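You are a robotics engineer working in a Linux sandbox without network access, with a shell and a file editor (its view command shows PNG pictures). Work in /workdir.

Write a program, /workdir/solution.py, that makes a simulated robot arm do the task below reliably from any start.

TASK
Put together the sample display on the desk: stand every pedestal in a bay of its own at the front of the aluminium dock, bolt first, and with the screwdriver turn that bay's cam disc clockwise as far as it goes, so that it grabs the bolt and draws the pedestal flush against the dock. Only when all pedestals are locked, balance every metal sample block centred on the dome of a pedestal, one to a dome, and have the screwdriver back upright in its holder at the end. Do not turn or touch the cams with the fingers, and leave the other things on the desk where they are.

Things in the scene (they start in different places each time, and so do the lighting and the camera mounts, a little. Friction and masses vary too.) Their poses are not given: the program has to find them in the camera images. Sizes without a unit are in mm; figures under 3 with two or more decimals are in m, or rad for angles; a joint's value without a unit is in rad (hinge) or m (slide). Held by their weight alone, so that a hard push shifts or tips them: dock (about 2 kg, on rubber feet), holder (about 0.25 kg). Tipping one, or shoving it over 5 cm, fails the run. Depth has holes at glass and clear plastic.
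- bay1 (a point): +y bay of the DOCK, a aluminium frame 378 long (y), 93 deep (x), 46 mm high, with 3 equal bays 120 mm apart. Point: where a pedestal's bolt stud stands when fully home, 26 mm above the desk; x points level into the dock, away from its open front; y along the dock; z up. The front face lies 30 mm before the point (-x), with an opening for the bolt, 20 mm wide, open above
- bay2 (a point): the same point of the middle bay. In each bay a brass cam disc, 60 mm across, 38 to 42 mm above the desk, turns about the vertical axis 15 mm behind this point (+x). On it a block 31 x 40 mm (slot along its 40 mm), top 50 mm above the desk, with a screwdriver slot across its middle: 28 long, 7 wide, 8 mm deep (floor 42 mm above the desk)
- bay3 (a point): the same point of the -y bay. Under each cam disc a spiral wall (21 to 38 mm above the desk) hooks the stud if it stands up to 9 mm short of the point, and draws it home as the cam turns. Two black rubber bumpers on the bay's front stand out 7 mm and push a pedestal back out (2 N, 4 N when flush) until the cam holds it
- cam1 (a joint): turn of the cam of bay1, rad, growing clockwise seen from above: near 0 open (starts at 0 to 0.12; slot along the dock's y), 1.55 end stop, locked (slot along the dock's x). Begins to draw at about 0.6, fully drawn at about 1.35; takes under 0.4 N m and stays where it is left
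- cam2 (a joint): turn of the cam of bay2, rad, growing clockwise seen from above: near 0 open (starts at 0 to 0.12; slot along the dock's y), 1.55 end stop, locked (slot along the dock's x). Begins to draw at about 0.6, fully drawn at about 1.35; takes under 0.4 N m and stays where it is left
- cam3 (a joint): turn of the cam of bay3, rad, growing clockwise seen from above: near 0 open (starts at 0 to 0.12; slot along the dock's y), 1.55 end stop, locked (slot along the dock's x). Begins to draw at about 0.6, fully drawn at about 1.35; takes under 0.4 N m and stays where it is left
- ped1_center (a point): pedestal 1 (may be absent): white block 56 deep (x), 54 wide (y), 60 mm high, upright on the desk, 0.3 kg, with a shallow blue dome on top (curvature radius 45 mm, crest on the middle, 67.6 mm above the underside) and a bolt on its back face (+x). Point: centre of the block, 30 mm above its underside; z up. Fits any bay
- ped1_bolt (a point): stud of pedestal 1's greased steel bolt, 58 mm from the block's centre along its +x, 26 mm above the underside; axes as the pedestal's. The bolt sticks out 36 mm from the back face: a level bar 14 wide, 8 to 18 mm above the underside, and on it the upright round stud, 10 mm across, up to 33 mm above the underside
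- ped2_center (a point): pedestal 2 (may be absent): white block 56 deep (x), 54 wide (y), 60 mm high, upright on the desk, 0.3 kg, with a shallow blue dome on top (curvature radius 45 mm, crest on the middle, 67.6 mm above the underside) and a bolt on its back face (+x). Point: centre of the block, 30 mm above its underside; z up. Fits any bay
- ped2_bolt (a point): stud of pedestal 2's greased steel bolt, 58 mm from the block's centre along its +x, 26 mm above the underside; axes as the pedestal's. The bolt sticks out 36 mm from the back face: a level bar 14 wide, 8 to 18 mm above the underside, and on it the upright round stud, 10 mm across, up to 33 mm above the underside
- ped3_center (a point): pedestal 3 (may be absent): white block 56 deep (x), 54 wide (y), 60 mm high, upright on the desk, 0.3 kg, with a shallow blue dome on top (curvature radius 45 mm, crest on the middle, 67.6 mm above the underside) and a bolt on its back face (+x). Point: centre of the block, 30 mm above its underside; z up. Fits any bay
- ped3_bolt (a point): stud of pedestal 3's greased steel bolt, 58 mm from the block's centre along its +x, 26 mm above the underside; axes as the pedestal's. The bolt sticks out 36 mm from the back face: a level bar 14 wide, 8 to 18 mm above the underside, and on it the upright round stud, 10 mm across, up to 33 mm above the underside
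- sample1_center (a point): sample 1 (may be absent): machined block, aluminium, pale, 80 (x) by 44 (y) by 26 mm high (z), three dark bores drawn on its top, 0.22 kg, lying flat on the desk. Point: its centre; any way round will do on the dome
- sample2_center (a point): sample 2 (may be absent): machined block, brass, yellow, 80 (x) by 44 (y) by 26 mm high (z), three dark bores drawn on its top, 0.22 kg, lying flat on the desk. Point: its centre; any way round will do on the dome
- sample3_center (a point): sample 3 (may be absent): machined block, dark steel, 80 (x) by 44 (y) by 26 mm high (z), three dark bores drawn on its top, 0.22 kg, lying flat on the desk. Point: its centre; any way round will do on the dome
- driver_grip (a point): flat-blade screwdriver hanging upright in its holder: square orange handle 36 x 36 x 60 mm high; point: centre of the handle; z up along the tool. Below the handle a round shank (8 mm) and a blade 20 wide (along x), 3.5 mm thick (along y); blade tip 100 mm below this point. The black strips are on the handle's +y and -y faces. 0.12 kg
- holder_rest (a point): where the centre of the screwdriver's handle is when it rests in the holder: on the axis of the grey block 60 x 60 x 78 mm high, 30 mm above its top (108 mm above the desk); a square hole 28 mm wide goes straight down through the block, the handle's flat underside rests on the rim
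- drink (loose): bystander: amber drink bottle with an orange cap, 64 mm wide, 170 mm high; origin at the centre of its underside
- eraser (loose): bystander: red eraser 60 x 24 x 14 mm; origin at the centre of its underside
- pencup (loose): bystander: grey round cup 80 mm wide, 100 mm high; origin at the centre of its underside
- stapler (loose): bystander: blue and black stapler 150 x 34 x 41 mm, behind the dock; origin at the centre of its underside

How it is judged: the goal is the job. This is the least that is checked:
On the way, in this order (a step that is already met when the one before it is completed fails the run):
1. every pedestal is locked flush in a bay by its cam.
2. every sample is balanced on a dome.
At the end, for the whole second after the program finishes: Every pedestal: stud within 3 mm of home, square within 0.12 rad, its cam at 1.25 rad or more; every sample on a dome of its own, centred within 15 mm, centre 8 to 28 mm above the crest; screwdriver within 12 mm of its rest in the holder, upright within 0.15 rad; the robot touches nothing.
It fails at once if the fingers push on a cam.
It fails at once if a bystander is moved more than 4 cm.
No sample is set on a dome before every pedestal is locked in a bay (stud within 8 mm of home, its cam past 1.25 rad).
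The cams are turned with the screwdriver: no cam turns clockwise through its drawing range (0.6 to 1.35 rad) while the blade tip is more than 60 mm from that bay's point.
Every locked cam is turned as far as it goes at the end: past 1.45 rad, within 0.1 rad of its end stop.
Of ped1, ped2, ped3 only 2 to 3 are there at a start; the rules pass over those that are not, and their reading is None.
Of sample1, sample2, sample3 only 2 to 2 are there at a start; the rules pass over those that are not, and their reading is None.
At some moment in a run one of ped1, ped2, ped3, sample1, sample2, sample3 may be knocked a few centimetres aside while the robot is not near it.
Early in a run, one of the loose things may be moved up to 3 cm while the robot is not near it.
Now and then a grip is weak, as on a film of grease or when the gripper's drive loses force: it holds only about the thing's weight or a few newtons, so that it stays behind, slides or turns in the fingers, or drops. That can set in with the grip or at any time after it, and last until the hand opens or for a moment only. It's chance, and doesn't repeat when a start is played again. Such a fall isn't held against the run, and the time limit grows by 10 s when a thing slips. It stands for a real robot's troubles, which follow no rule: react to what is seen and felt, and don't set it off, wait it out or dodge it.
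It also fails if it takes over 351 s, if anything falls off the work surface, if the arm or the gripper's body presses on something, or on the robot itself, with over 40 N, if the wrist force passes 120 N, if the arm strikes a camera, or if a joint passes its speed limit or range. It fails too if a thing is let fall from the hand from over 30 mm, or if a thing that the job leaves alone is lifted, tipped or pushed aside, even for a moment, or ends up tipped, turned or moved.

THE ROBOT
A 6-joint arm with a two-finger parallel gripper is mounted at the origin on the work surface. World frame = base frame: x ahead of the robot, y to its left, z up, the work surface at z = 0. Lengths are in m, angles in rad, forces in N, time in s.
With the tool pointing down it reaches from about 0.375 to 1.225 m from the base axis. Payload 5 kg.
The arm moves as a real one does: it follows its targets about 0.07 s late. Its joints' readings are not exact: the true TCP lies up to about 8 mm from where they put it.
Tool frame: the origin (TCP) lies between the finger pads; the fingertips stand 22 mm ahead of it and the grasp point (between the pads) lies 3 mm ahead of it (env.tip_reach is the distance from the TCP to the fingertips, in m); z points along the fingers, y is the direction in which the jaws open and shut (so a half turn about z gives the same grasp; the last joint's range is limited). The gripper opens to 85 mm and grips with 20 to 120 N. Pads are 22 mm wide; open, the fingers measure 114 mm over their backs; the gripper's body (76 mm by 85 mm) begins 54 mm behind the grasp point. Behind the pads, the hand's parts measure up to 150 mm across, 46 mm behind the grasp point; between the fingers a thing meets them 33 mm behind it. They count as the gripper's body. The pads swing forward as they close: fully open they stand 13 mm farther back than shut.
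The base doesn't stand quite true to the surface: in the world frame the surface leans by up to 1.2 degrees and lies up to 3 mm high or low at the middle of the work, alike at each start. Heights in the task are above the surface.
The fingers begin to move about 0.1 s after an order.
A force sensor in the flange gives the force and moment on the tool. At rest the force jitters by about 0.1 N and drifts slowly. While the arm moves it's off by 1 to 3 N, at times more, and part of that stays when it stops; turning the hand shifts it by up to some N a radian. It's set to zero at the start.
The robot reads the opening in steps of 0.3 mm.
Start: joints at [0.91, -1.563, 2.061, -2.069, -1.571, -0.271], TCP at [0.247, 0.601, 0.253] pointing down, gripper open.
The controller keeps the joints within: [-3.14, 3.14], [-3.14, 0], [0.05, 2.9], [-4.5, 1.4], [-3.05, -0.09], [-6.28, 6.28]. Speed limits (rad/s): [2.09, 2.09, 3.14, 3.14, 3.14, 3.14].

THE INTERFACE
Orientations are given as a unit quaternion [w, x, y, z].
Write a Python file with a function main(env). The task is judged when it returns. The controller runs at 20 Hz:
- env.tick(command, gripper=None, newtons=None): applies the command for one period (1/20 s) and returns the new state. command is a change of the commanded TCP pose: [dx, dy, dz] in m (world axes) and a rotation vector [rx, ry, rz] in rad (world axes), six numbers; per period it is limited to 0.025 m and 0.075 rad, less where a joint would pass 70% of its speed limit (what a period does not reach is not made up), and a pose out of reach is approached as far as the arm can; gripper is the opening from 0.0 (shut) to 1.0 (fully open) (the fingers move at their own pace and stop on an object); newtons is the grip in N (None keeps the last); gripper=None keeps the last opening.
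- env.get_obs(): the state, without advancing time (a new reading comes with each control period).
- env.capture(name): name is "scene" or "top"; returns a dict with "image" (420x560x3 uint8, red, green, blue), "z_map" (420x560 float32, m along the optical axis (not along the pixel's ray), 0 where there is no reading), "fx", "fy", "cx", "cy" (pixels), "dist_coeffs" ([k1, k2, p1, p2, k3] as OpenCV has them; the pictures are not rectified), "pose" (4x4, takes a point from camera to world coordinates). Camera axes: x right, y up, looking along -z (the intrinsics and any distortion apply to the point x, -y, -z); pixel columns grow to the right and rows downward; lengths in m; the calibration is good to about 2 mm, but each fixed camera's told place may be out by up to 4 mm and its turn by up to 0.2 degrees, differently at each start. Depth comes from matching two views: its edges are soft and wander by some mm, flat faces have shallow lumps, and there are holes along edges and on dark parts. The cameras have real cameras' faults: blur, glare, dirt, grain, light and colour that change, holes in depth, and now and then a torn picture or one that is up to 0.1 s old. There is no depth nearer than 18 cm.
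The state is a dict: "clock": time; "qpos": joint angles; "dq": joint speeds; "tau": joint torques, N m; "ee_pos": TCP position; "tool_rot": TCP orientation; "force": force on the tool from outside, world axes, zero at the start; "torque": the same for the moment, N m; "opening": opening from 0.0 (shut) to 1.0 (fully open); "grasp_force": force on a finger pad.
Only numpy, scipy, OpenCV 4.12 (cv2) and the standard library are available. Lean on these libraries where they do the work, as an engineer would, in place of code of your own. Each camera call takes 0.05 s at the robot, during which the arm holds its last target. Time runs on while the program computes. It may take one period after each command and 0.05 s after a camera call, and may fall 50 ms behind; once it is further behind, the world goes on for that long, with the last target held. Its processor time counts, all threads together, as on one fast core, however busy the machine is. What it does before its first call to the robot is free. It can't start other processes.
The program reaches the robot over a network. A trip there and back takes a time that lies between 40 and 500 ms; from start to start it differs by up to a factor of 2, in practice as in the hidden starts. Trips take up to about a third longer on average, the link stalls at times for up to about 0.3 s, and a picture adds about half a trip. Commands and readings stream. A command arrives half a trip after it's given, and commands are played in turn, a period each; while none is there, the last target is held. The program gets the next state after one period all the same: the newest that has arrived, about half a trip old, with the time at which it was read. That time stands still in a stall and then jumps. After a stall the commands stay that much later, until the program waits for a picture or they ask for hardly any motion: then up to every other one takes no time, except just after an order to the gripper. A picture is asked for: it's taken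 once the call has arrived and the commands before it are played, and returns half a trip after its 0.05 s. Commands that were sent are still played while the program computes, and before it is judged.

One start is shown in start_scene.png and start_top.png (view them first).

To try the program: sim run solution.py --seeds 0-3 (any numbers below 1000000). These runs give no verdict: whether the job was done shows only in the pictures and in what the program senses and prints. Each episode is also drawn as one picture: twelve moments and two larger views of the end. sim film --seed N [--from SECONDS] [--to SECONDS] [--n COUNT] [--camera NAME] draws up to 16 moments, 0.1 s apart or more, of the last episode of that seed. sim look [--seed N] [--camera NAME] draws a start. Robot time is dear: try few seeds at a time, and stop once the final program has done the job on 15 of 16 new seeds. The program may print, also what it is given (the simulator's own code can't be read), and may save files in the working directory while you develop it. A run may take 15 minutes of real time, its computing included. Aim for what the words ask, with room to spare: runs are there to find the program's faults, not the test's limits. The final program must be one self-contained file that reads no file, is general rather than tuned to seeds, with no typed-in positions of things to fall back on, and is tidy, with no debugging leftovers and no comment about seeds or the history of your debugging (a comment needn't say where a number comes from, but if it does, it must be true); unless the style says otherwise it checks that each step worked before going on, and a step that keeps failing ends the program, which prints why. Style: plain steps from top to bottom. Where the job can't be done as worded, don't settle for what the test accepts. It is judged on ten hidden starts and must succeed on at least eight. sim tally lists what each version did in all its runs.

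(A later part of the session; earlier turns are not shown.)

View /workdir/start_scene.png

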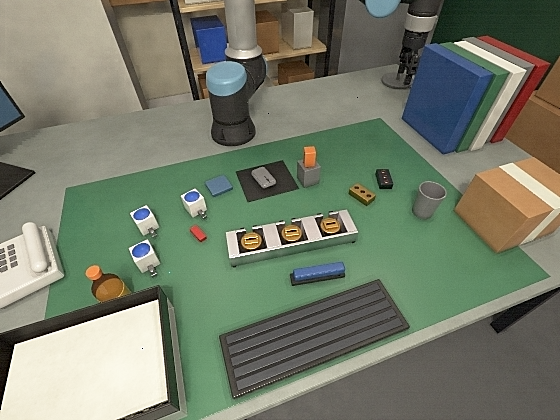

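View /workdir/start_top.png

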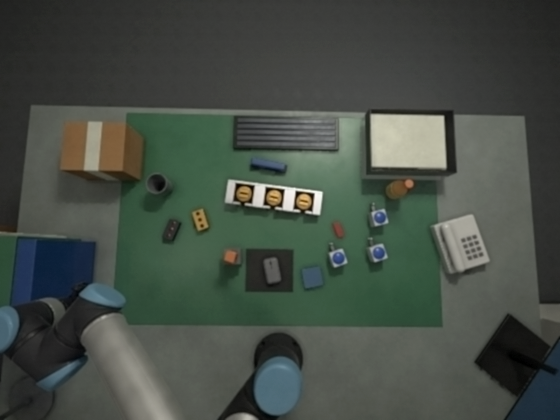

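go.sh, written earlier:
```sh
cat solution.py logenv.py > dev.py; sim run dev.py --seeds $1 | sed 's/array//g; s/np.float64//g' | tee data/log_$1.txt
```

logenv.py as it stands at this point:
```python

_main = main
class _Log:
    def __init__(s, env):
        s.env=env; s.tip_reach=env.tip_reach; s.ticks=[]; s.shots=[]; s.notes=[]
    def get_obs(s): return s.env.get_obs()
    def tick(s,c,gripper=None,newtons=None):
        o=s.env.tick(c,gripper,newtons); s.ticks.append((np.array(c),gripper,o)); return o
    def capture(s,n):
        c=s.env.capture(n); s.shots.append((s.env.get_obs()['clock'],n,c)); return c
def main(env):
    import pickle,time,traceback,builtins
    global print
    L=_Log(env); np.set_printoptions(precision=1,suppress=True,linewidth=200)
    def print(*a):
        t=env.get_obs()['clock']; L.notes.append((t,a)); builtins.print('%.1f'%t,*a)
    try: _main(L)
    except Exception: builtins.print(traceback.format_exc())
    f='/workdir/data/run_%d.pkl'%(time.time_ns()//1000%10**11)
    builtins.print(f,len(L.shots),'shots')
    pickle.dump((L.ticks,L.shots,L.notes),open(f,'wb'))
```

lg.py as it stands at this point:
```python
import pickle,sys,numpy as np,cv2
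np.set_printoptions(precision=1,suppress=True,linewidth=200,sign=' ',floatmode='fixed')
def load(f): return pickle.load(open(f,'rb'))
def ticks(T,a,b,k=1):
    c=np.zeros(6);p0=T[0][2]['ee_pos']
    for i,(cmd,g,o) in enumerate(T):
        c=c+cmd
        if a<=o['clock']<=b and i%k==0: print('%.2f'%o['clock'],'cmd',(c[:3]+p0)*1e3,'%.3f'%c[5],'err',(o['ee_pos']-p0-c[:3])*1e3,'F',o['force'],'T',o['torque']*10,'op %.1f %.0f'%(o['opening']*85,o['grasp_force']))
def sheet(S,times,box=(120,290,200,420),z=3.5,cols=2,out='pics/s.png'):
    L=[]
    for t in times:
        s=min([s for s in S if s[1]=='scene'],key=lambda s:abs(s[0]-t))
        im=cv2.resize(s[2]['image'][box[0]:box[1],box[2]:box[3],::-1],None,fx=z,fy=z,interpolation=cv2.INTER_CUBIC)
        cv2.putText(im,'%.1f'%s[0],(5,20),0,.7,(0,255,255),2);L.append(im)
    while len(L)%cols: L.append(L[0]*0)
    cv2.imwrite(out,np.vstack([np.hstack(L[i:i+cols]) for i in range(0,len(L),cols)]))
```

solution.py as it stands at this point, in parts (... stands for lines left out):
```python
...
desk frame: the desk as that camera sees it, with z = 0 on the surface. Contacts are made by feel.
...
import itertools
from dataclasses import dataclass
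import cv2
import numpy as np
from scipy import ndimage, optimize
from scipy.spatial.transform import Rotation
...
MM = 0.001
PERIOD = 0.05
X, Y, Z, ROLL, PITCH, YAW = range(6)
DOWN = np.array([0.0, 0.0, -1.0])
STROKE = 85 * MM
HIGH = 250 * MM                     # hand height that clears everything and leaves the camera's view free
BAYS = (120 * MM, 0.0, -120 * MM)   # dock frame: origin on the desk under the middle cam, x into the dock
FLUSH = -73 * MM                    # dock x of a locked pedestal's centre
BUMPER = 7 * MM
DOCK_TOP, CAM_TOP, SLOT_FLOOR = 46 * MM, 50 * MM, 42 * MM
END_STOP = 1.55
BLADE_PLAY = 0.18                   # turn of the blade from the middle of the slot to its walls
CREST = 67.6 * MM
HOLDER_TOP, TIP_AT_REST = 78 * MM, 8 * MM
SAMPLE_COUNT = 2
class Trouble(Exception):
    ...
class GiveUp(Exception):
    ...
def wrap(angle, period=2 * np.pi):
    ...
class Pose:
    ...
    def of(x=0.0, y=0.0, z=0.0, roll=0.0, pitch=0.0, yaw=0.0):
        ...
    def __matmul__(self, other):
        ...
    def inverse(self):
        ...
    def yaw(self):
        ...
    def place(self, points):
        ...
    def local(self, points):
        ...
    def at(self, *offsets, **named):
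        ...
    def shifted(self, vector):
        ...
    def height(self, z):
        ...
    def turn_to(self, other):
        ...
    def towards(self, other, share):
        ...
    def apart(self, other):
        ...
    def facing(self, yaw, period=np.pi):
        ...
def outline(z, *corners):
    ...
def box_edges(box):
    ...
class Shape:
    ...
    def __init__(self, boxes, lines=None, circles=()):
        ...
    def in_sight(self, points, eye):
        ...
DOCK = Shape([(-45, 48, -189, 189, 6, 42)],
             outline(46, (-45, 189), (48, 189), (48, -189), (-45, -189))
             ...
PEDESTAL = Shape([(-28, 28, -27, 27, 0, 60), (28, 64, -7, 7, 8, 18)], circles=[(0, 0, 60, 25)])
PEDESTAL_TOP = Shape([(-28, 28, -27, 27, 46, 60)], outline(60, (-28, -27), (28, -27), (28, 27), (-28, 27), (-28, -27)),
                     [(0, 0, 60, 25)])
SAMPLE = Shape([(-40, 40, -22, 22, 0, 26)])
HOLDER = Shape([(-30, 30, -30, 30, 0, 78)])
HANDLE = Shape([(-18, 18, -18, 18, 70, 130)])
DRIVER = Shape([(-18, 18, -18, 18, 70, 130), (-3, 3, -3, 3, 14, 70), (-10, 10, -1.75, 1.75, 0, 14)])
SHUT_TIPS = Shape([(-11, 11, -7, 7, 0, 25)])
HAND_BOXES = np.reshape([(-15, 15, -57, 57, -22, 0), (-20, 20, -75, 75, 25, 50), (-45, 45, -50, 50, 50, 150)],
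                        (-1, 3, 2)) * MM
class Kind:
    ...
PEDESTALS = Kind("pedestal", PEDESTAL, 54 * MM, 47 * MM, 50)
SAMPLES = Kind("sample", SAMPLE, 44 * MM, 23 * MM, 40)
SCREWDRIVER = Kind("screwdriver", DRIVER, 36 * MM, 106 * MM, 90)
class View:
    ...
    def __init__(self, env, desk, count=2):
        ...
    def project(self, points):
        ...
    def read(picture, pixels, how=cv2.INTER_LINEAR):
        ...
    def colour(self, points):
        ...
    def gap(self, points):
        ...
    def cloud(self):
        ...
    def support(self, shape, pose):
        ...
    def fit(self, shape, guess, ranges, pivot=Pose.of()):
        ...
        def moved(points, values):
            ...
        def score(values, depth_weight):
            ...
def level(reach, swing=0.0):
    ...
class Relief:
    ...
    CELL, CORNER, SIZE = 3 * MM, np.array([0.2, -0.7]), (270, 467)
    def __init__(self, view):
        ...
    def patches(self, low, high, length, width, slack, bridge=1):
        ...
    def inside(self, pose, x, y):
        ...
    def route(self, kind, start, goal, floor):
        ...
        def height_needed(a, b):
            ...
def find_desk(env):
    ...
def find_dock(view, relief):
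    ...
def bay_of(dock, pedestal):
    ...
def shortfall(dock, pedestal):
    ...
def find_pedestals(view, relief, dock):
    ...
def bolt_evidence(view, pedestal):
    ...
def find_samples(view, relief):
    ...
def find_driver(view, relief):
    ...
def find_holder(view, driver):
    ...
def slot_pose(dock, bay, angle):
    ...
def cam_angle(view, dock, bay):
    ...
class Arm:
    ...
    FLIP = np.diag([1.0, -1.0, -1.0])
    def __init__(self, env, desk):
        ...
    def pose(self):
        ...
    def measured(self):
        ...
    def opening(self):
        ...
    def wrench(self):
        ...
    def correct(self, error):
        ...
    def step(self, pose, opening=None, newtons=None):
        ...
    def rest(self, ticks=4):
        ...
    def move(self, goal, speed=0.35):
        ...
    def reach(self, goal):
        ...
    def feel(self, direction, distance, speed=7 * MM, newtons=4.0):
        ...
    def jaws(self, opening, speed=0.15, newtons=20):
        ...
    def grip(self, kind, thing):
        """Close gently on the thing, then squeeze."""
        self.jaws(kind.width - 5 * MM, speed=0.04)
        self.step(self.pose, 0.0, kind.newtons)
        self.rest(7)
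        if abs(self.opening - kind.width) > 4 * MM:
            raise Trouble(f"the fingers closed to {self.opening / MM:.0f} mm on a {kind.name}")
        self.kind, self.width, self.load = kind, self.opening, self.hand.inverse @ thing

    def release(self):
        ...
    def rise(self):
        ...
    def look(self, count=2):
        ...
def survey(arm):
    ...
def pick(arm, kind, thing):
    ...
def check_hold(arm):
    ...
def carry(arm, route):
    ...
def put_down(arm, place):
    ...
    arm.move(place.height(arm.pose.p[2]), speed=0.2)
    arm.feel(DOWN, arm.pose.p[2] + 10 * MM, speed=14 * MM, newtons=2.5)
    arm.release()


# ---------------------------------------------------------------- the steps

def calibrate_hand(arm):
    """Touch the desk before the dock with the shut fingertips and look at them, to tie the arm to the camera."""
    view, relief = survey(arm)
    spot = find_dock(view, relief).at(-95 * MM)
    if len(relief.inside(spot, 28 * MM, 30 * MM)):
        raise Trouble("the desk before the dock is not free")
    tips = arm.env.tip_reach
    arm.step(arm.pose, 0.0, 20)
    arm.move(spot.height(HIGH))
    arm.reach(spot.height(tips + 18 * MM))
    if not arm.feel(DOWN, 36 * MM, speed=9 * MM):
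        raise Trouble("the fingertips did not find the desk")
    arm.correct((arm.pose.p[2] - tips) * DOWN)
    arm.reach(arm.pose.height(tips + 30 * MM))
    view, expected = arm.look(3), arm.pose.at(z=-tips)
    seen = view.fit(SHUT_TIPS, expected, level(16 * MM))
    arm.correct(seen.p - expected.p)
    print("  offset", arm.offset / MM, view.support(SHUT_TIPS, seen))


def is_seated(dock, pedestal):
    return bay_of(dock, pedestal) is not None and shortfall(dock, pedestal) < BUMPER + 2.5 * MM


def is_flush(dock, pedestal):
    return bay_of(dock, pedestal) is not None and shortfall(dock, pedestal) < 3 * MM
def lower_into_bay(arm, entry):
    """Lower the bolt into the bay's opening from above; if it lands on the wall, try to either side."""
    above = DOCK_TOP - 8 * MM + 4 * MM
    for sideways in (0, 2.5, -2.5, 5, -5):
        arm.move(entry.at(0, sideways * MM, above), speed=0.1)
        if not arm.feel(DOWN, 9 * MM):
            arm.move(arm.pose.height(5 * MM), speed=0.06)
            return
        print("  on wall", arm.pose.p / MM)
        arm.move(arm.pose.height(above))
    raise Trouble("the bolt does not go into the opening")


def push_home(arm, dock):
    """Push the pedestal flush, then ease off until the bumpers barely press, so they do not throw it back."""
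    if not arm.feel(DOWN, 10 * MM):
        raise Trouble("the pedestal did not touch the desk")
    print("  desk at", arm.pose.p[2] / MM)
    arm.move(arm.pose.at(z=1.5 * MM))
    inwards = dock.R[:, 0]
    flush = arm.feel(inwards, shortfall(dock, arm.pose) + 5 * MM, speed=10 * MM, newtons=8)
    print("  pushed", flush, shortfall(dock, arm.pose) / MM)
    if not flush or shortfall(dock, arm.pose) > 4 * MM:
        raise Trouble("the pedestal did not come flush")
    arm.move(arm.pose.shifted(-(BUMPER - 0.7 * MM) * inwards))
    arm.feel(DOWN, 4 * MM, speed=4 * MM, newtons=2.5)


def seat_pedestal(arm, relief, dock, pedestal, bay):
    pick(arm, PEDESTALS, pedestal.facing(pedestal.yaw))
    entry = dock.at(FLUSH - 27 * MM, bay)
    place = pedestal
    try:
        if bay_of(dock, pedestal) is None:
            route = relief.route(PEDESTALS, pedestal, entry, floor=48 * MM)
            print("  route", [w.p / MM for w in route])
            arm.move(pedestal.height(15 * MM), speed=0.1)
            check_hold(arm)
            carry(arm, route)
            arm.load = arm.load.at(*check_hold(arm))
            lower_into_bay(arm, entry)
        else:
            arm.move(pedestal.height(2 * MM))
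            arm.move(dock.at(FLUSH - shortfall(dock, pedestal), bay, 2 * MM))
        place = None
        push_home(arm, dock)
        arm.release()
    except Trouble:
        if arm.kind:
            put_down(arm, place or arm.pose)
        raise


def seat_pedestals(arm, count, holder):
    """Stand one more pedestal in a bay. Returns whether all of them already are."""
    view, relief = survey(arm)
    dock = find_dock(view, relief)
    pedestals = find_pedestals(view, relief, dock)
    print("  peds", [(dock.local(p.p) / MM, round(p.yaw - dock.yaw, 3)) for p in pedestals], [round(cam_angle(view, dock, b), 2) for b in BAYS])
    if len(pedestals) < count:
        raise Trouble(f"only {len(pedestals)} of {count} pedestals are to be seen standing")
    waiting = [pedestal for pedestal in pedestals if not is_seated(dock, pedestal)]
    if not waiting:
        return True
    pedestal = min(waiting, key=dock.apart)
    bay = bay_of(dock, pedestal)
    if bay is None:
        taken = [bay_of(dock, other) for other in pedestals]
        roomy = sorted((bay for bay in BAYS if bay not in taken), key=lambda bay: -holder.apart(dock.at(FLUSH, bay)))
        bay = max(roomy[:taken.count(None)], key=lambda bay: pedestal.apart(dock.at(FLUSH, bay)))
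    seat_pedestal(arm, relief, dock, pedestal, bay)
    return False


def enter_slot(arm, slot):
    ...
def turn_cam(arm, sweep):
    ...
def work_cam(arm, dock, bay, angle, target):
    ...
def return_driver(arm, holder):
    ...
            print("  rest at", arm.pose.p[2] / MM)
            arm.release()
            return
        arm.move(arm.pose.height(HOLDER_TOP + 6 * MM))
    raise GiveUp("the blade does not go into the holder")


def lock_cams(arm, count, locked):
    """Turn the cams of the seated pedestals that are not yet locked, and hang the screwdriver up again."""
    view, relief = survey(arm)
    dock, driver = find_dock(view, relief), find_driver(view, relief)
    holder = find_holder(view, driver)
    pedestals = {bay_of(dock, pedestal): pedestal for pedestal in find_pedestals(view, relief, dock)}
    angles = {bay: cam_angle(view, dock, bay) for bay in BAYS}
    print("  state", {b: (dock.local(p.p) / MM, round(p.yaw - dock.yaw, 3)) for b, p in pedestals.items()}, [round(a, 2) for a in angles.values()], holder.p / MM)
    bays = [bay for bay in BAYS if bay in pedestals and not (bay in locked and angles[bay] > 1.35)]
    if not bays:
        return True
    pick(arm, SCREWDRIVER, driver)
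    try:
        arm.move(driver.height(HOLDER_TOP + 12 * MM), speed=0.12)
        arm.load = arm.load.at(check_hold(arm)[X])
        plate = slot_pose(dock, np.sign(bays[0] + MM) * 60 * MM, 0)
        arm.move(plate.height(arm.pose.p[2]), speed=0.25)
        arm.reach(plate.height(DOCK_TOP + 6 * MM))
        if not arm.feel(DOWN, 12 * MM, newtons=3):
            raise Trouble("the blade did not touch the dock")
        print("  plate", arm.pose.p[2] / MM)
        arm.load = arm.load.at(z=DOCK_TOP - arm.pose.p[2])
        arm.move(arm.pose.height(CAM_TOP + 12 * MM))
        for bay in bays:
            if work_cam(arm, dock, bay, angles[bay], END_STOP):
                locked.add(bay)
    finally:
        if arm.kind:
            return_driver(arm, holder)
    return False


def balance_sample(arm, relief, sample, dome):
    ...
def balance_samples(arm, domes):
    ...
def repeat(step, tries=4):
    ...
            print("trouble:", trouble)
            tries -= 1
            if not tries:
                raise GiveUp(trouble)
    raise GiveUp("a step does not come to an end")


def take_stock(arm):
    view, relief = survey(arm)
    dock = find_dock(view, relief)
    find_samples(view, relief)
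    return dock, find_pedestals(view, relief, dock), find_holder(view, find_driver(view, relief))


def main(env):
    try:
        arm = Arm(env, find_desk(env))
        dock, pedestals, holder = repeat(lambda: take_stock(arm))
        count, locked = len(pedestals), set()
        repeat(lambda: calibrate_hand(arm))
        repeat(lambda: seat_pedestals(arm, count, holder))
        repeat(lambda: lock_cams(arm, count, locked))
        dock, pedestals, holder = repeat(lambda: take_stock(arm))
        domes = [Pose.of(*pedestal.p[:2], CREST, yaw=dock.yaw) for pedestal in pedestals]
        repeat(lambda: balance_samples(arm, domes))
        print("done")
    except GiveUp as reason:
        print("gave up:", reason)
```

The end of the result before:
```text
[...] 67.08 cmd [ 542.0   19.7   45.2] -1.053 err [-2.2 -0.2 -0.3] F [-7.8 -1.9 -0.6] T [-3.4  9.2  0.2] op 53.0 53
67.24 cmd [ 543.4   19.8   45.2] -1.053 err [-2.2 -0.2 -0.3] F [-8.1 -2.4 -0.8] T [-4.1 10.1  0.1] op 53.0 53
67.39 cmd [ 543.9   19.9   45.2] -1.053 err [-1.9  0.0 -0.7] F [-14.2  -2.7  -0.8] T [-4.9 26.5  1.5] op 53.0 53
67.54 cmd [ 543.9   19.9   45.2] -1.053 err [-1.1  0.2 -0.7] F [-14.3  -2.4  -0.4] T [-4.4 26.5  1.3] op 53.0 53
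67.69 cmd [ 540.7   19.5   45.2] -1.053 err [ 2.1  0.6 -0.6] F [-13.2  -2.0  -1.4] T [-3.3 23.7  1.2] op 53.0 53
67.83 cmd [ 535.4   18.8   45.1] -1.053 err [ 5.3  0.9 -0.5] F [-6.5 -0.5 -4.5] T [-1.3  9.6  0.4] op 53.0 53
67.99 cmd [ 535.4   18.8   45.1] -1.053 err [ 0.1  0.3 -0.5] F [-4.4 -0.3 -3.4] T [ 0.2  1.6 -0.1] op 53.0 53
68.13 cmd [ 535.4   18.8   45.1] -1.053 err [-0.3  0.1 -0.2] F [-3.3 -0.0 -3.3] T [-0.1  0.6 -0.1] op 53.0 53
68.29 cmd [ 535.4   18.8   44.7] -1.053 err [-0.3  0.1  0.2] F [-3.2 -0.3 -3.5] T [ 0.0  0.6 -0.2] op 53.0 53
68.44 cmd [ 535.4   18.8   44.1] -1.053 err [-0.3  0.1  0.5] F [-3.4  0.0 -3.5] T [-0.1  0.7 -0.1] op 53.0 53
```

```bash
cd /workdir; python3 - <<'E'
s=open('logenv.py').read()
s=s.replace("""    pickle.dump((L.ticks,L.shots,L.notes),open(f,'wb'))""","""    pickle.dump((L.ticks,[],L.notes),open(f,'wb'))
    for i in range(0,len(L.shots),30): pickle.dump(L.shots[i:i+30],open(f+'.%02d'%(i//30),'wb'))""")
open('logenv.py','w').write(s)
s=open('lg.py').read()
s=s.replace("def load(f): return pickle.load(open(f,'rb'))","""import glob
def load(f):
    if '/' not in f: f=glob.glob('data/run_*%s.pkl'%f)[0]
    T,S,N=pickle.load(open(f,'rb'))
    for g in sorted(glob.glob(f+'.*')): S=S+pickle.load(open(g,'rb'))
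    return T,S,N""")
open('lg.py','w').write(s)
s=open('solution.py').read()
i=s.index("def calibrate_hand"); j=s.index("def is_seated")
s=s[:i]+'''def calibrate_hand(arm, dock):
    """Tie the arm to the camera: look at the shut fingertips before the dock, and touch the desk with them."""
    tips, spot = arm.env.tip_reach, dock.at(-100 * MM)
    arm.step(arm.pose, 0.0, 20)
    arm.move(spot.height(HIGH))
    arm.reach(spot.height(tips + 35 * MM))
    view, expected = arm.look(3), arm.pose.at(z=-tips)
    rough = view.fit(SHUT_TIPS, expected, {**level(14 * MM), Z: (-14 * MM, 14 * MM)})
    print("  rough", (rough.p - expected.p) / MM)
    if view.support(SHUT_TIPS, rough) < 0.6:
        raise Trouble("the fingertips are not to be seen")
    drop = rough.p[2] - 7 * MM
    arm.move(arm.pose.at(z=-drop), speed=0.08)
    if not arm.feel(DOWN, 14 * MM, speed=2.5 * MM):
        raise Trouble("the fingertips did not find the desk")
    error = (arm.pose.p[2] - tips) * DOWN
    seen = view.fit(SHUT_TIPS, rough.height(expected.p[2] + error[2]), level(4 * MM))
    arm.correct(seen.p - expected.p)
    print("  offset", arm.offset / MM, view.support(SHUT_TIPS, seen))


'''+s[j:]
s=s.replace("calibrate_hand(arm))","calibrate_hand(arm, dock))")
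i=s.index("def push_home"); j=s.index("def seat_pedestal(")
s=s[:i]+'''def push_home(arm, dock):
    """Slide the pedestal up to the bumpers and leave it barely pressing them, so they do not throw it back."""
    if not arm.feel(DOWN, 9 * MM, speed=5 * MM):
        raise Trouble("the pedestal did not touch the desk")
    print("  desk at", arm.pose.p[2] / MM)
    inwards = dock.R[:, 0]
    arm.move(arm.pose.at(z=1.5 * MM))
    arm.move(arm.pose.shifted((shortfall(dock, arm.pose) - BUMPER - 5 * MM) * inwards), speed=0.03)
    if not arm.feel(inwards, 10 * MM, speed=5 * MM, newtons=1.3):
        raise Trouble("the pedestal did not meet the bumpers")
    print("  bumper at", shortfall(dock, arm.pose) / MM)
    arm.move(arm.pose.shifted(0.8 * MM * inwards + 1.2 * MM * DOWN))


'''+s[j:]
s=s.replace("BUMPER + 2.5 * MM","BUMPER + 1.7 * MM")
s=s.replace('''def is_seated''','''def refind_dock(view, dock):
    dock = view.fit(DOCK, dock, level(8 * MM, 0.03))
    if view.support(DOCK, dock) < 0.55:
        raise Trouble("the dock is no longer to be seen")
    return dock


def is_seated''')
s=s.replace("def seat_pedestals(arm, count, holder):","def seat_pedestals(arm, dock, count, holder):").replace("seat_pedestals(arm, count, holder))","seat_pedestals(arm, dock, count, holder))")
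s=s.replace("def lock_cams(arm, count,","def lock_cams(arm, dock, count,").replace("lock_cams(arm, count,","lock_cams(arm, dock, count,")
s=s.replace("    dock = find_dock(view, relief)\n    pedestals =","    dock = refind_dock(view, dock)\n    pedestals =").replace("dock, driver = find_dock(view, relief),","dock, driver = refind_dock(view, dock),")
s=s.replace("def take_stock(arm):","def take_stock(arm, dock=None):").replace("    dock = find_dock(view, relief)\n    find_s","    dock = refind_dock(view, dock) if dock else find_dock(view, relief)\n    find_s")
s=s.replace("""count, locked))
        dock, pedestals, holder = repeat(lambda: take_stock(arm))""","""count, locked))
        dock, pedestals, holder = repeat(lambda: take_stock(arm, dock))""")
s=s.replace('''        if abs(self.opening - kind.width) > 4 * MM:
            raise Trouble(f"the fingers closed to {self.opening / MM:.0f} mm on a {kind.name}")
''','''        opening, force = self.opening, self.state["grasp_force"]
        if abs(opening - kind.width) > 4 * MM or force < 0.7 * kind.newtons:
            self.release()
            raise Trouble(f"a poor grip on a {kind.name}: {opening / MM:.0f} mm, {force:.0f} N")
''')
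s=s.replace("""        self.rest(7)
""","""        self.rest(8)
""")
s=s.replace("arm.feel(DOWN, 9 * MM):","arm.feel(DOWN, 8 * MM, speed=6 * MM):").replace("arm.pose.height(5 * MM), speed=0.06","arm.pose.height(4 * MM), speed=0.06")
open('solution.py','w').write(s)
E
time sh go.sh 1-2
```

```text
seed 1: ran (225.22 s, 6.6 s of it while the program computed)
  peaks (forces smoothed over 0.04 s; joint_speed as a share of its limit): {'wrist_N': 60.13, 'joint_speed': 0.7}
  printed:
    1.7   sample? [497.  431.5   0. ] 24.55110102891922 0.9642857142857143
    1.7   sample? [393.5 348.3   0. ] 26.071203872561455 0.9818181818181818
    1.9   driver? [420.8 203.9   8. ] 104.66609 106.45552 91.91251 1.3921655 0.890625
    7.2   rough [ 8.6 -0.8  9.7]
    9.2   offset [4.7 1.3 4. ] 1.0
    11.6   peds [(([-266.8, -383.1,    0. ]), (-0.161)), (([-272.8, -227.5,    0. ]), (-0.213))] [(0.09), (0.07), (0.03)]
    18.6 trouble: a poor grip on a pedestal: 54 mm, 9 N
    20.9   peds [(([-266.6, -383.2,    0. ]), (-0.161)), (([-272.5, -227.2,    0. ]), (-0.191))] [(0.09), (0.07), (0.03)]
    25.4   route [([ 377.1, -228.7,   50.6]), ([519.3,  18.6,  50.6])]
    26.5   hold pedestal [-3.7  0.   2.1] pitch 0.053 0.92 52.92060077190399
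    26.5   seen [-1.7  1.3 -0. ]
    29.6   hold pedestal [-2.3  0.   2.8] pitch 0.018 0.88 53.008081912994385
    29.7   seen [-3.3  1.9 -0. ]
    34.3   desk at -0.2086955191432302
    36.8   bumper at 7.45113263188403
    40.4   peds [(([-80.2,   0.3,   0. ]), (0.02)), (([-266.5, -383.2,    0. ]), (-0.161))] [(0.09), (0.07), (0.03)]
    46.8   route [([ 402.8, -382.7,   51.6]), ([ 534.5, -100.4,   51.6])]
    47.8   hold pedestal [-4.2 -0.  -3.5] pitch 0.089 0.97 60.721120834350586
    47.8   seen [6.4 3.2 0. ]
    51.1   hold pedestal [-1.5 -0.  -1.4] pitch 0.001 0.90 60.72524428367615
    51.1   seen [1.2 0.7 0. ]
    54.9   desk at 3.9247495215595505
    58.0   bumper at 4.201686791210885
    61.2   peds [(([ -81.3, -119.1,    0. ]), (-0.006)), (([-80.2,   0.2,   0. ]), (0.021))] [(0.09), (0.07), (0.03)]
    62.5   driver? [420.7 203.9   8. ] 112.19934 114.17074 101.673386 1.4246869 0.90625
    62.8   state {-0.12: (([ -81.3, -119.1,    0. ]), (0.003)), 0.0: (([-80.1,   0.3,   0. ]), (0.011))} [(0.09), (0.07), (0.03)] [419.7 204.5   0. ]
    70.5   hold screwdriver [-0.2 -0.   0.1] pitch -0.003 0.85 85.03816232085228
    70.5   seen [-1.1  1.1 -0. ]
    75.8   plate 46.47002647238603
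    77.4   hold screwdriver [ 2.9  0.  -0.4] pitch 0.015 0.91 85.17643880099058
    77.4   seen [4.5 0.7 0. ]
    78.8   tap 0 0 True 50.067956790667665
    81.0   tap 0 2.4 False 43.50000000000002
    87.3   turned 1.917 1.871 False [ 0.3 -1.   0.5  0.4]
    87.8   centre [-2.6 -1.  43.5]
    91.5   hold screwdriver [ 3.2 -0.  -0.1] pitch 0.027 0.92 85.16237888485193
    91.5   seen [ 3.7 -0.3  0. ]
    92.9   tap 0 0 True 50.21966182888167
    94.3   tap 0 2.4 True 49.80099092778883
    95.7   tap 0 -2.4 True 50.21960415949102
    98.0   tap 0 4.8 False 43.500000000000036
    104.3   turned 1.952 1.916 False [-0.1 -1.2  0.7  0.4]
    104.8   centre [-1.9  1.3 43.5]
    108.8   hold screwdriver [4.1 0.  0.3] pitch -0.037 0.83 85.28477992862463
    108.8   seen [1.3 1.4 0. ]
    114.3   rest at 8.060837095707582
    117.2   driver? [421.  206.1   8. ] 96.074356 72.8793 113.51785 1.3042282 0.873015873015873
    117.5   state {-0.12: (([ -73.1, -116.7,    0. ]), (0.004)), 0.0: (([-73. ,   2.4,   0. ]), (-0.022))} [(0.1), (1.56), (1.56)] [420.4 205.    0. ]
    124.3   hold screwdriver [1.2 0.  0.6] pitch -0.027 0.73 87.24012144841254
    124.3   seen [-0.5  1.1  0. ]
    128.0   plate 46.36957717559781
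    131.3   hold screwdriver [2.2 0.  2.5] pitch -0.017 0.80 87.27891284041107
    131.3   seen [-1.6  4.   0. ]
    132.7   tap 0 0 True 50.18354652917857
    134.1   tap 0 2.4 True 50.12483190400965
    136.4   tap 0 -2.4 False 43.50000000000012
    139.3   turned 0.450 -0.410 False [-0.7  1.3  1.3 -0. ]
    139.8   centre [ 0.1 -2.8 43.5]
    141.8   hold screwdriver [7.3 0.  2.8] pitch -0.069 0.75 87.39513074979186
    141.9   seen [0.3 2.5 0. ]
    143.3   tap 0 0 True 50.246111574357975
    144.7   tap 0 2.4 True 50.244361940483444
    146.9   tap 0 -2.4 False 43.50000000000005
    149.8   turned 0.450 -0.404 False [-0.6  1.5 -0.2 -0.1]
    150.3   centre [-0.1 -2.  43.5]
    154.3   hold screwdriver [2.8 0.  1.7] pitch -0.038 0.76 87.60049718432128
    154.3   seen [-0.4  2.   0. ]
    160.3   rest at 8.172869856903311
    163.3   driver? [420.7 205.7   8. ] 91.867805 66.62938 108.08578 1.2979871 0.84375
    163.5   state {-0.12: (([ -73.3, -116.8,    0. ]), (-0.007)), 0.0: (([-73.4,   2.4,   0. ]), (-0.013))} [(0.09), (1.39), (1.37)] [421.5 204.6   0. ]
    170.0   hold screwdriver [1.9 0.  0.8] pitch -0.030 0.78 89.07691955566406
    170.0   seen [-0.9  1.6  0. ]
    174.3   plate 46.24869545810374
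    177.5   hold screwdriver [3.1 0.  4.5] pitch -0.020 0.81 89.40287590026855
    180.7   hold screwdriver [-3.6 -0.  -3.8] pitch 0.014 0.84 89.08803462982178
    180.7   seen [-0.2 -3.9 -0. ]
    185.6   rest at 13.22044286255758
    186.6 trouble: the screwdriver has slid in the fingers
    188.6   driver? [419.7 204.3   8. ] 96.3105 74.56711 114.7702 1.3301473 0.890625
    188.9   state {-0.12: (([ -73.4, -116.9,    0. ]), (-0.002)), 0.0: (([-73.5,   2.3,   0. ]), (-0.009))} [(0.08), (1.39), (1.38)] [421.9 204.4   0. ]
    196.1 trouble: a poor grip on a screwdriver: 36 mm, 8 N
    198.2   driver? [421.3 205.6   8. ] 109.258354 87.04677 132.93425 1.2770998 0.8095238095238095
    198.5   state {-0.12: (([ -73.3, -116.8,    0. ]), (-0.007)), 0.0: (([-73.2,   2.3,   0. ]), (-0.011))} [(0.09), (1.39), (1.37)] [422.  204.6   0. ]
    207.1   hold screwdriver [3967.7   91.6   72.4] pitch -24.842 0.00 87.32767878100276
    220.7 trouble: the arm does not reach [0.4 0.2 0.1]
    223.7 trouble: the screwdriver is not to be seen in its holder
    223.7 gave up: the screwdriver is not to be seen in its holder
    /workdir/data/run_21879569983.pkl 79 shots
seed 2: ran (63.99 s, 3.61 s of it while the program computed)
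  peaks (forces smoothed over 0.04 s; joint_speed as a share of its limit): {'wrist_N': 55.77, 'joint_speed': 0.37}
  printed:
    2.0   sample? [515.1 434.9   0. ] 26.01460926234722 0.9642857142857143
    2.0   sample? [389.1 335.9   0. ] 26.49239543825388 1.0
    2.3   driver? [422.8 209.7   8. ] 111.845634 46.662388 135.22086 2.7096095 0.9206349206349206
    7.8   rough [-1.8  1.7  0.2]
    13.2   offset [-2.7  1.2  2.1] 0.8571428571428571
    15.9   peds [(([ -25. , -363.9,    0. ]), (-0.222)), (([-170.7, -369.4,    0. ]), (-0.334))] [(0.13), (0.06), (0.06)]
    22.6   route [([ 537.2, -373.5,   62.7]), ([504.5,  -3.4,  62.7])]
    23.7   hold pedestal [ -7.3  -0.  -12.7] pitch -0.055 0.27 53.27129602432251
    27.0 trouble: the pedestal has slid in the fingers
    29.4   peds [(([ -24.1, -357.6,    0. ]), (-0.201)), (([-170.6, -369.3,    0. ]), (-0.316))] [(0.13), (0.06), (0.06)]
    34.4   route [([ 538.8, -367.3,   63.2]), ([504.5,  -3.3,  63.2])]
    35.5   hold pedestal [-8.4 -0.  -5.9] pitch 0.051 1.00 53.254539370536804
    39.0 trouble: the pedestal has slid in the fingers
    41.5   peds [(([ -23.6, -351.6,    0. ]), (-0.202)), (([-170.6, -369.7,    0. ]), (-0.31))] [(0.13), (0.06), (0.06)]
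    46.3   route [([ 539.9, -361.3,   62.8]), ([504.5,  -3.3,  62.8])]
    47.5   hold pedestal [-4.1 -0.  -5.8] pitch 0.011 1.00 53.28161895275116
    50.7 trouble: the pedestal has slid in the fingers
    53.2   peds [(([ -22.5, -345.4,    0. ]), (-0.184)), (([-170.7, -369.5,    0. ]), (-0.311))] [(0.13), (0.06), (0.06)]
    58.1   route [([ 541.8, -355.4,   63. ]), ([504.5,  -3.4,  63. ])]
    59.2   hold pedestal [-4.8 -0.  -6. ] pitch 0.024 1.00 53.34676444530487
    62.5 trouble: the pedestal has slid in the fingers
    62.5 gave up: the pedestal has slid in the fingers
    /workdir/data/run_21587024300.pkl 33 shots
seed 1 drawn, picture: /workdir/pics/film_11_1.png
seed 2 drawn, picture: /workdir/pics/film_11_2.png
2 run

real	7m9.475s
user	0m0.051s
sys	0m0.033s
```

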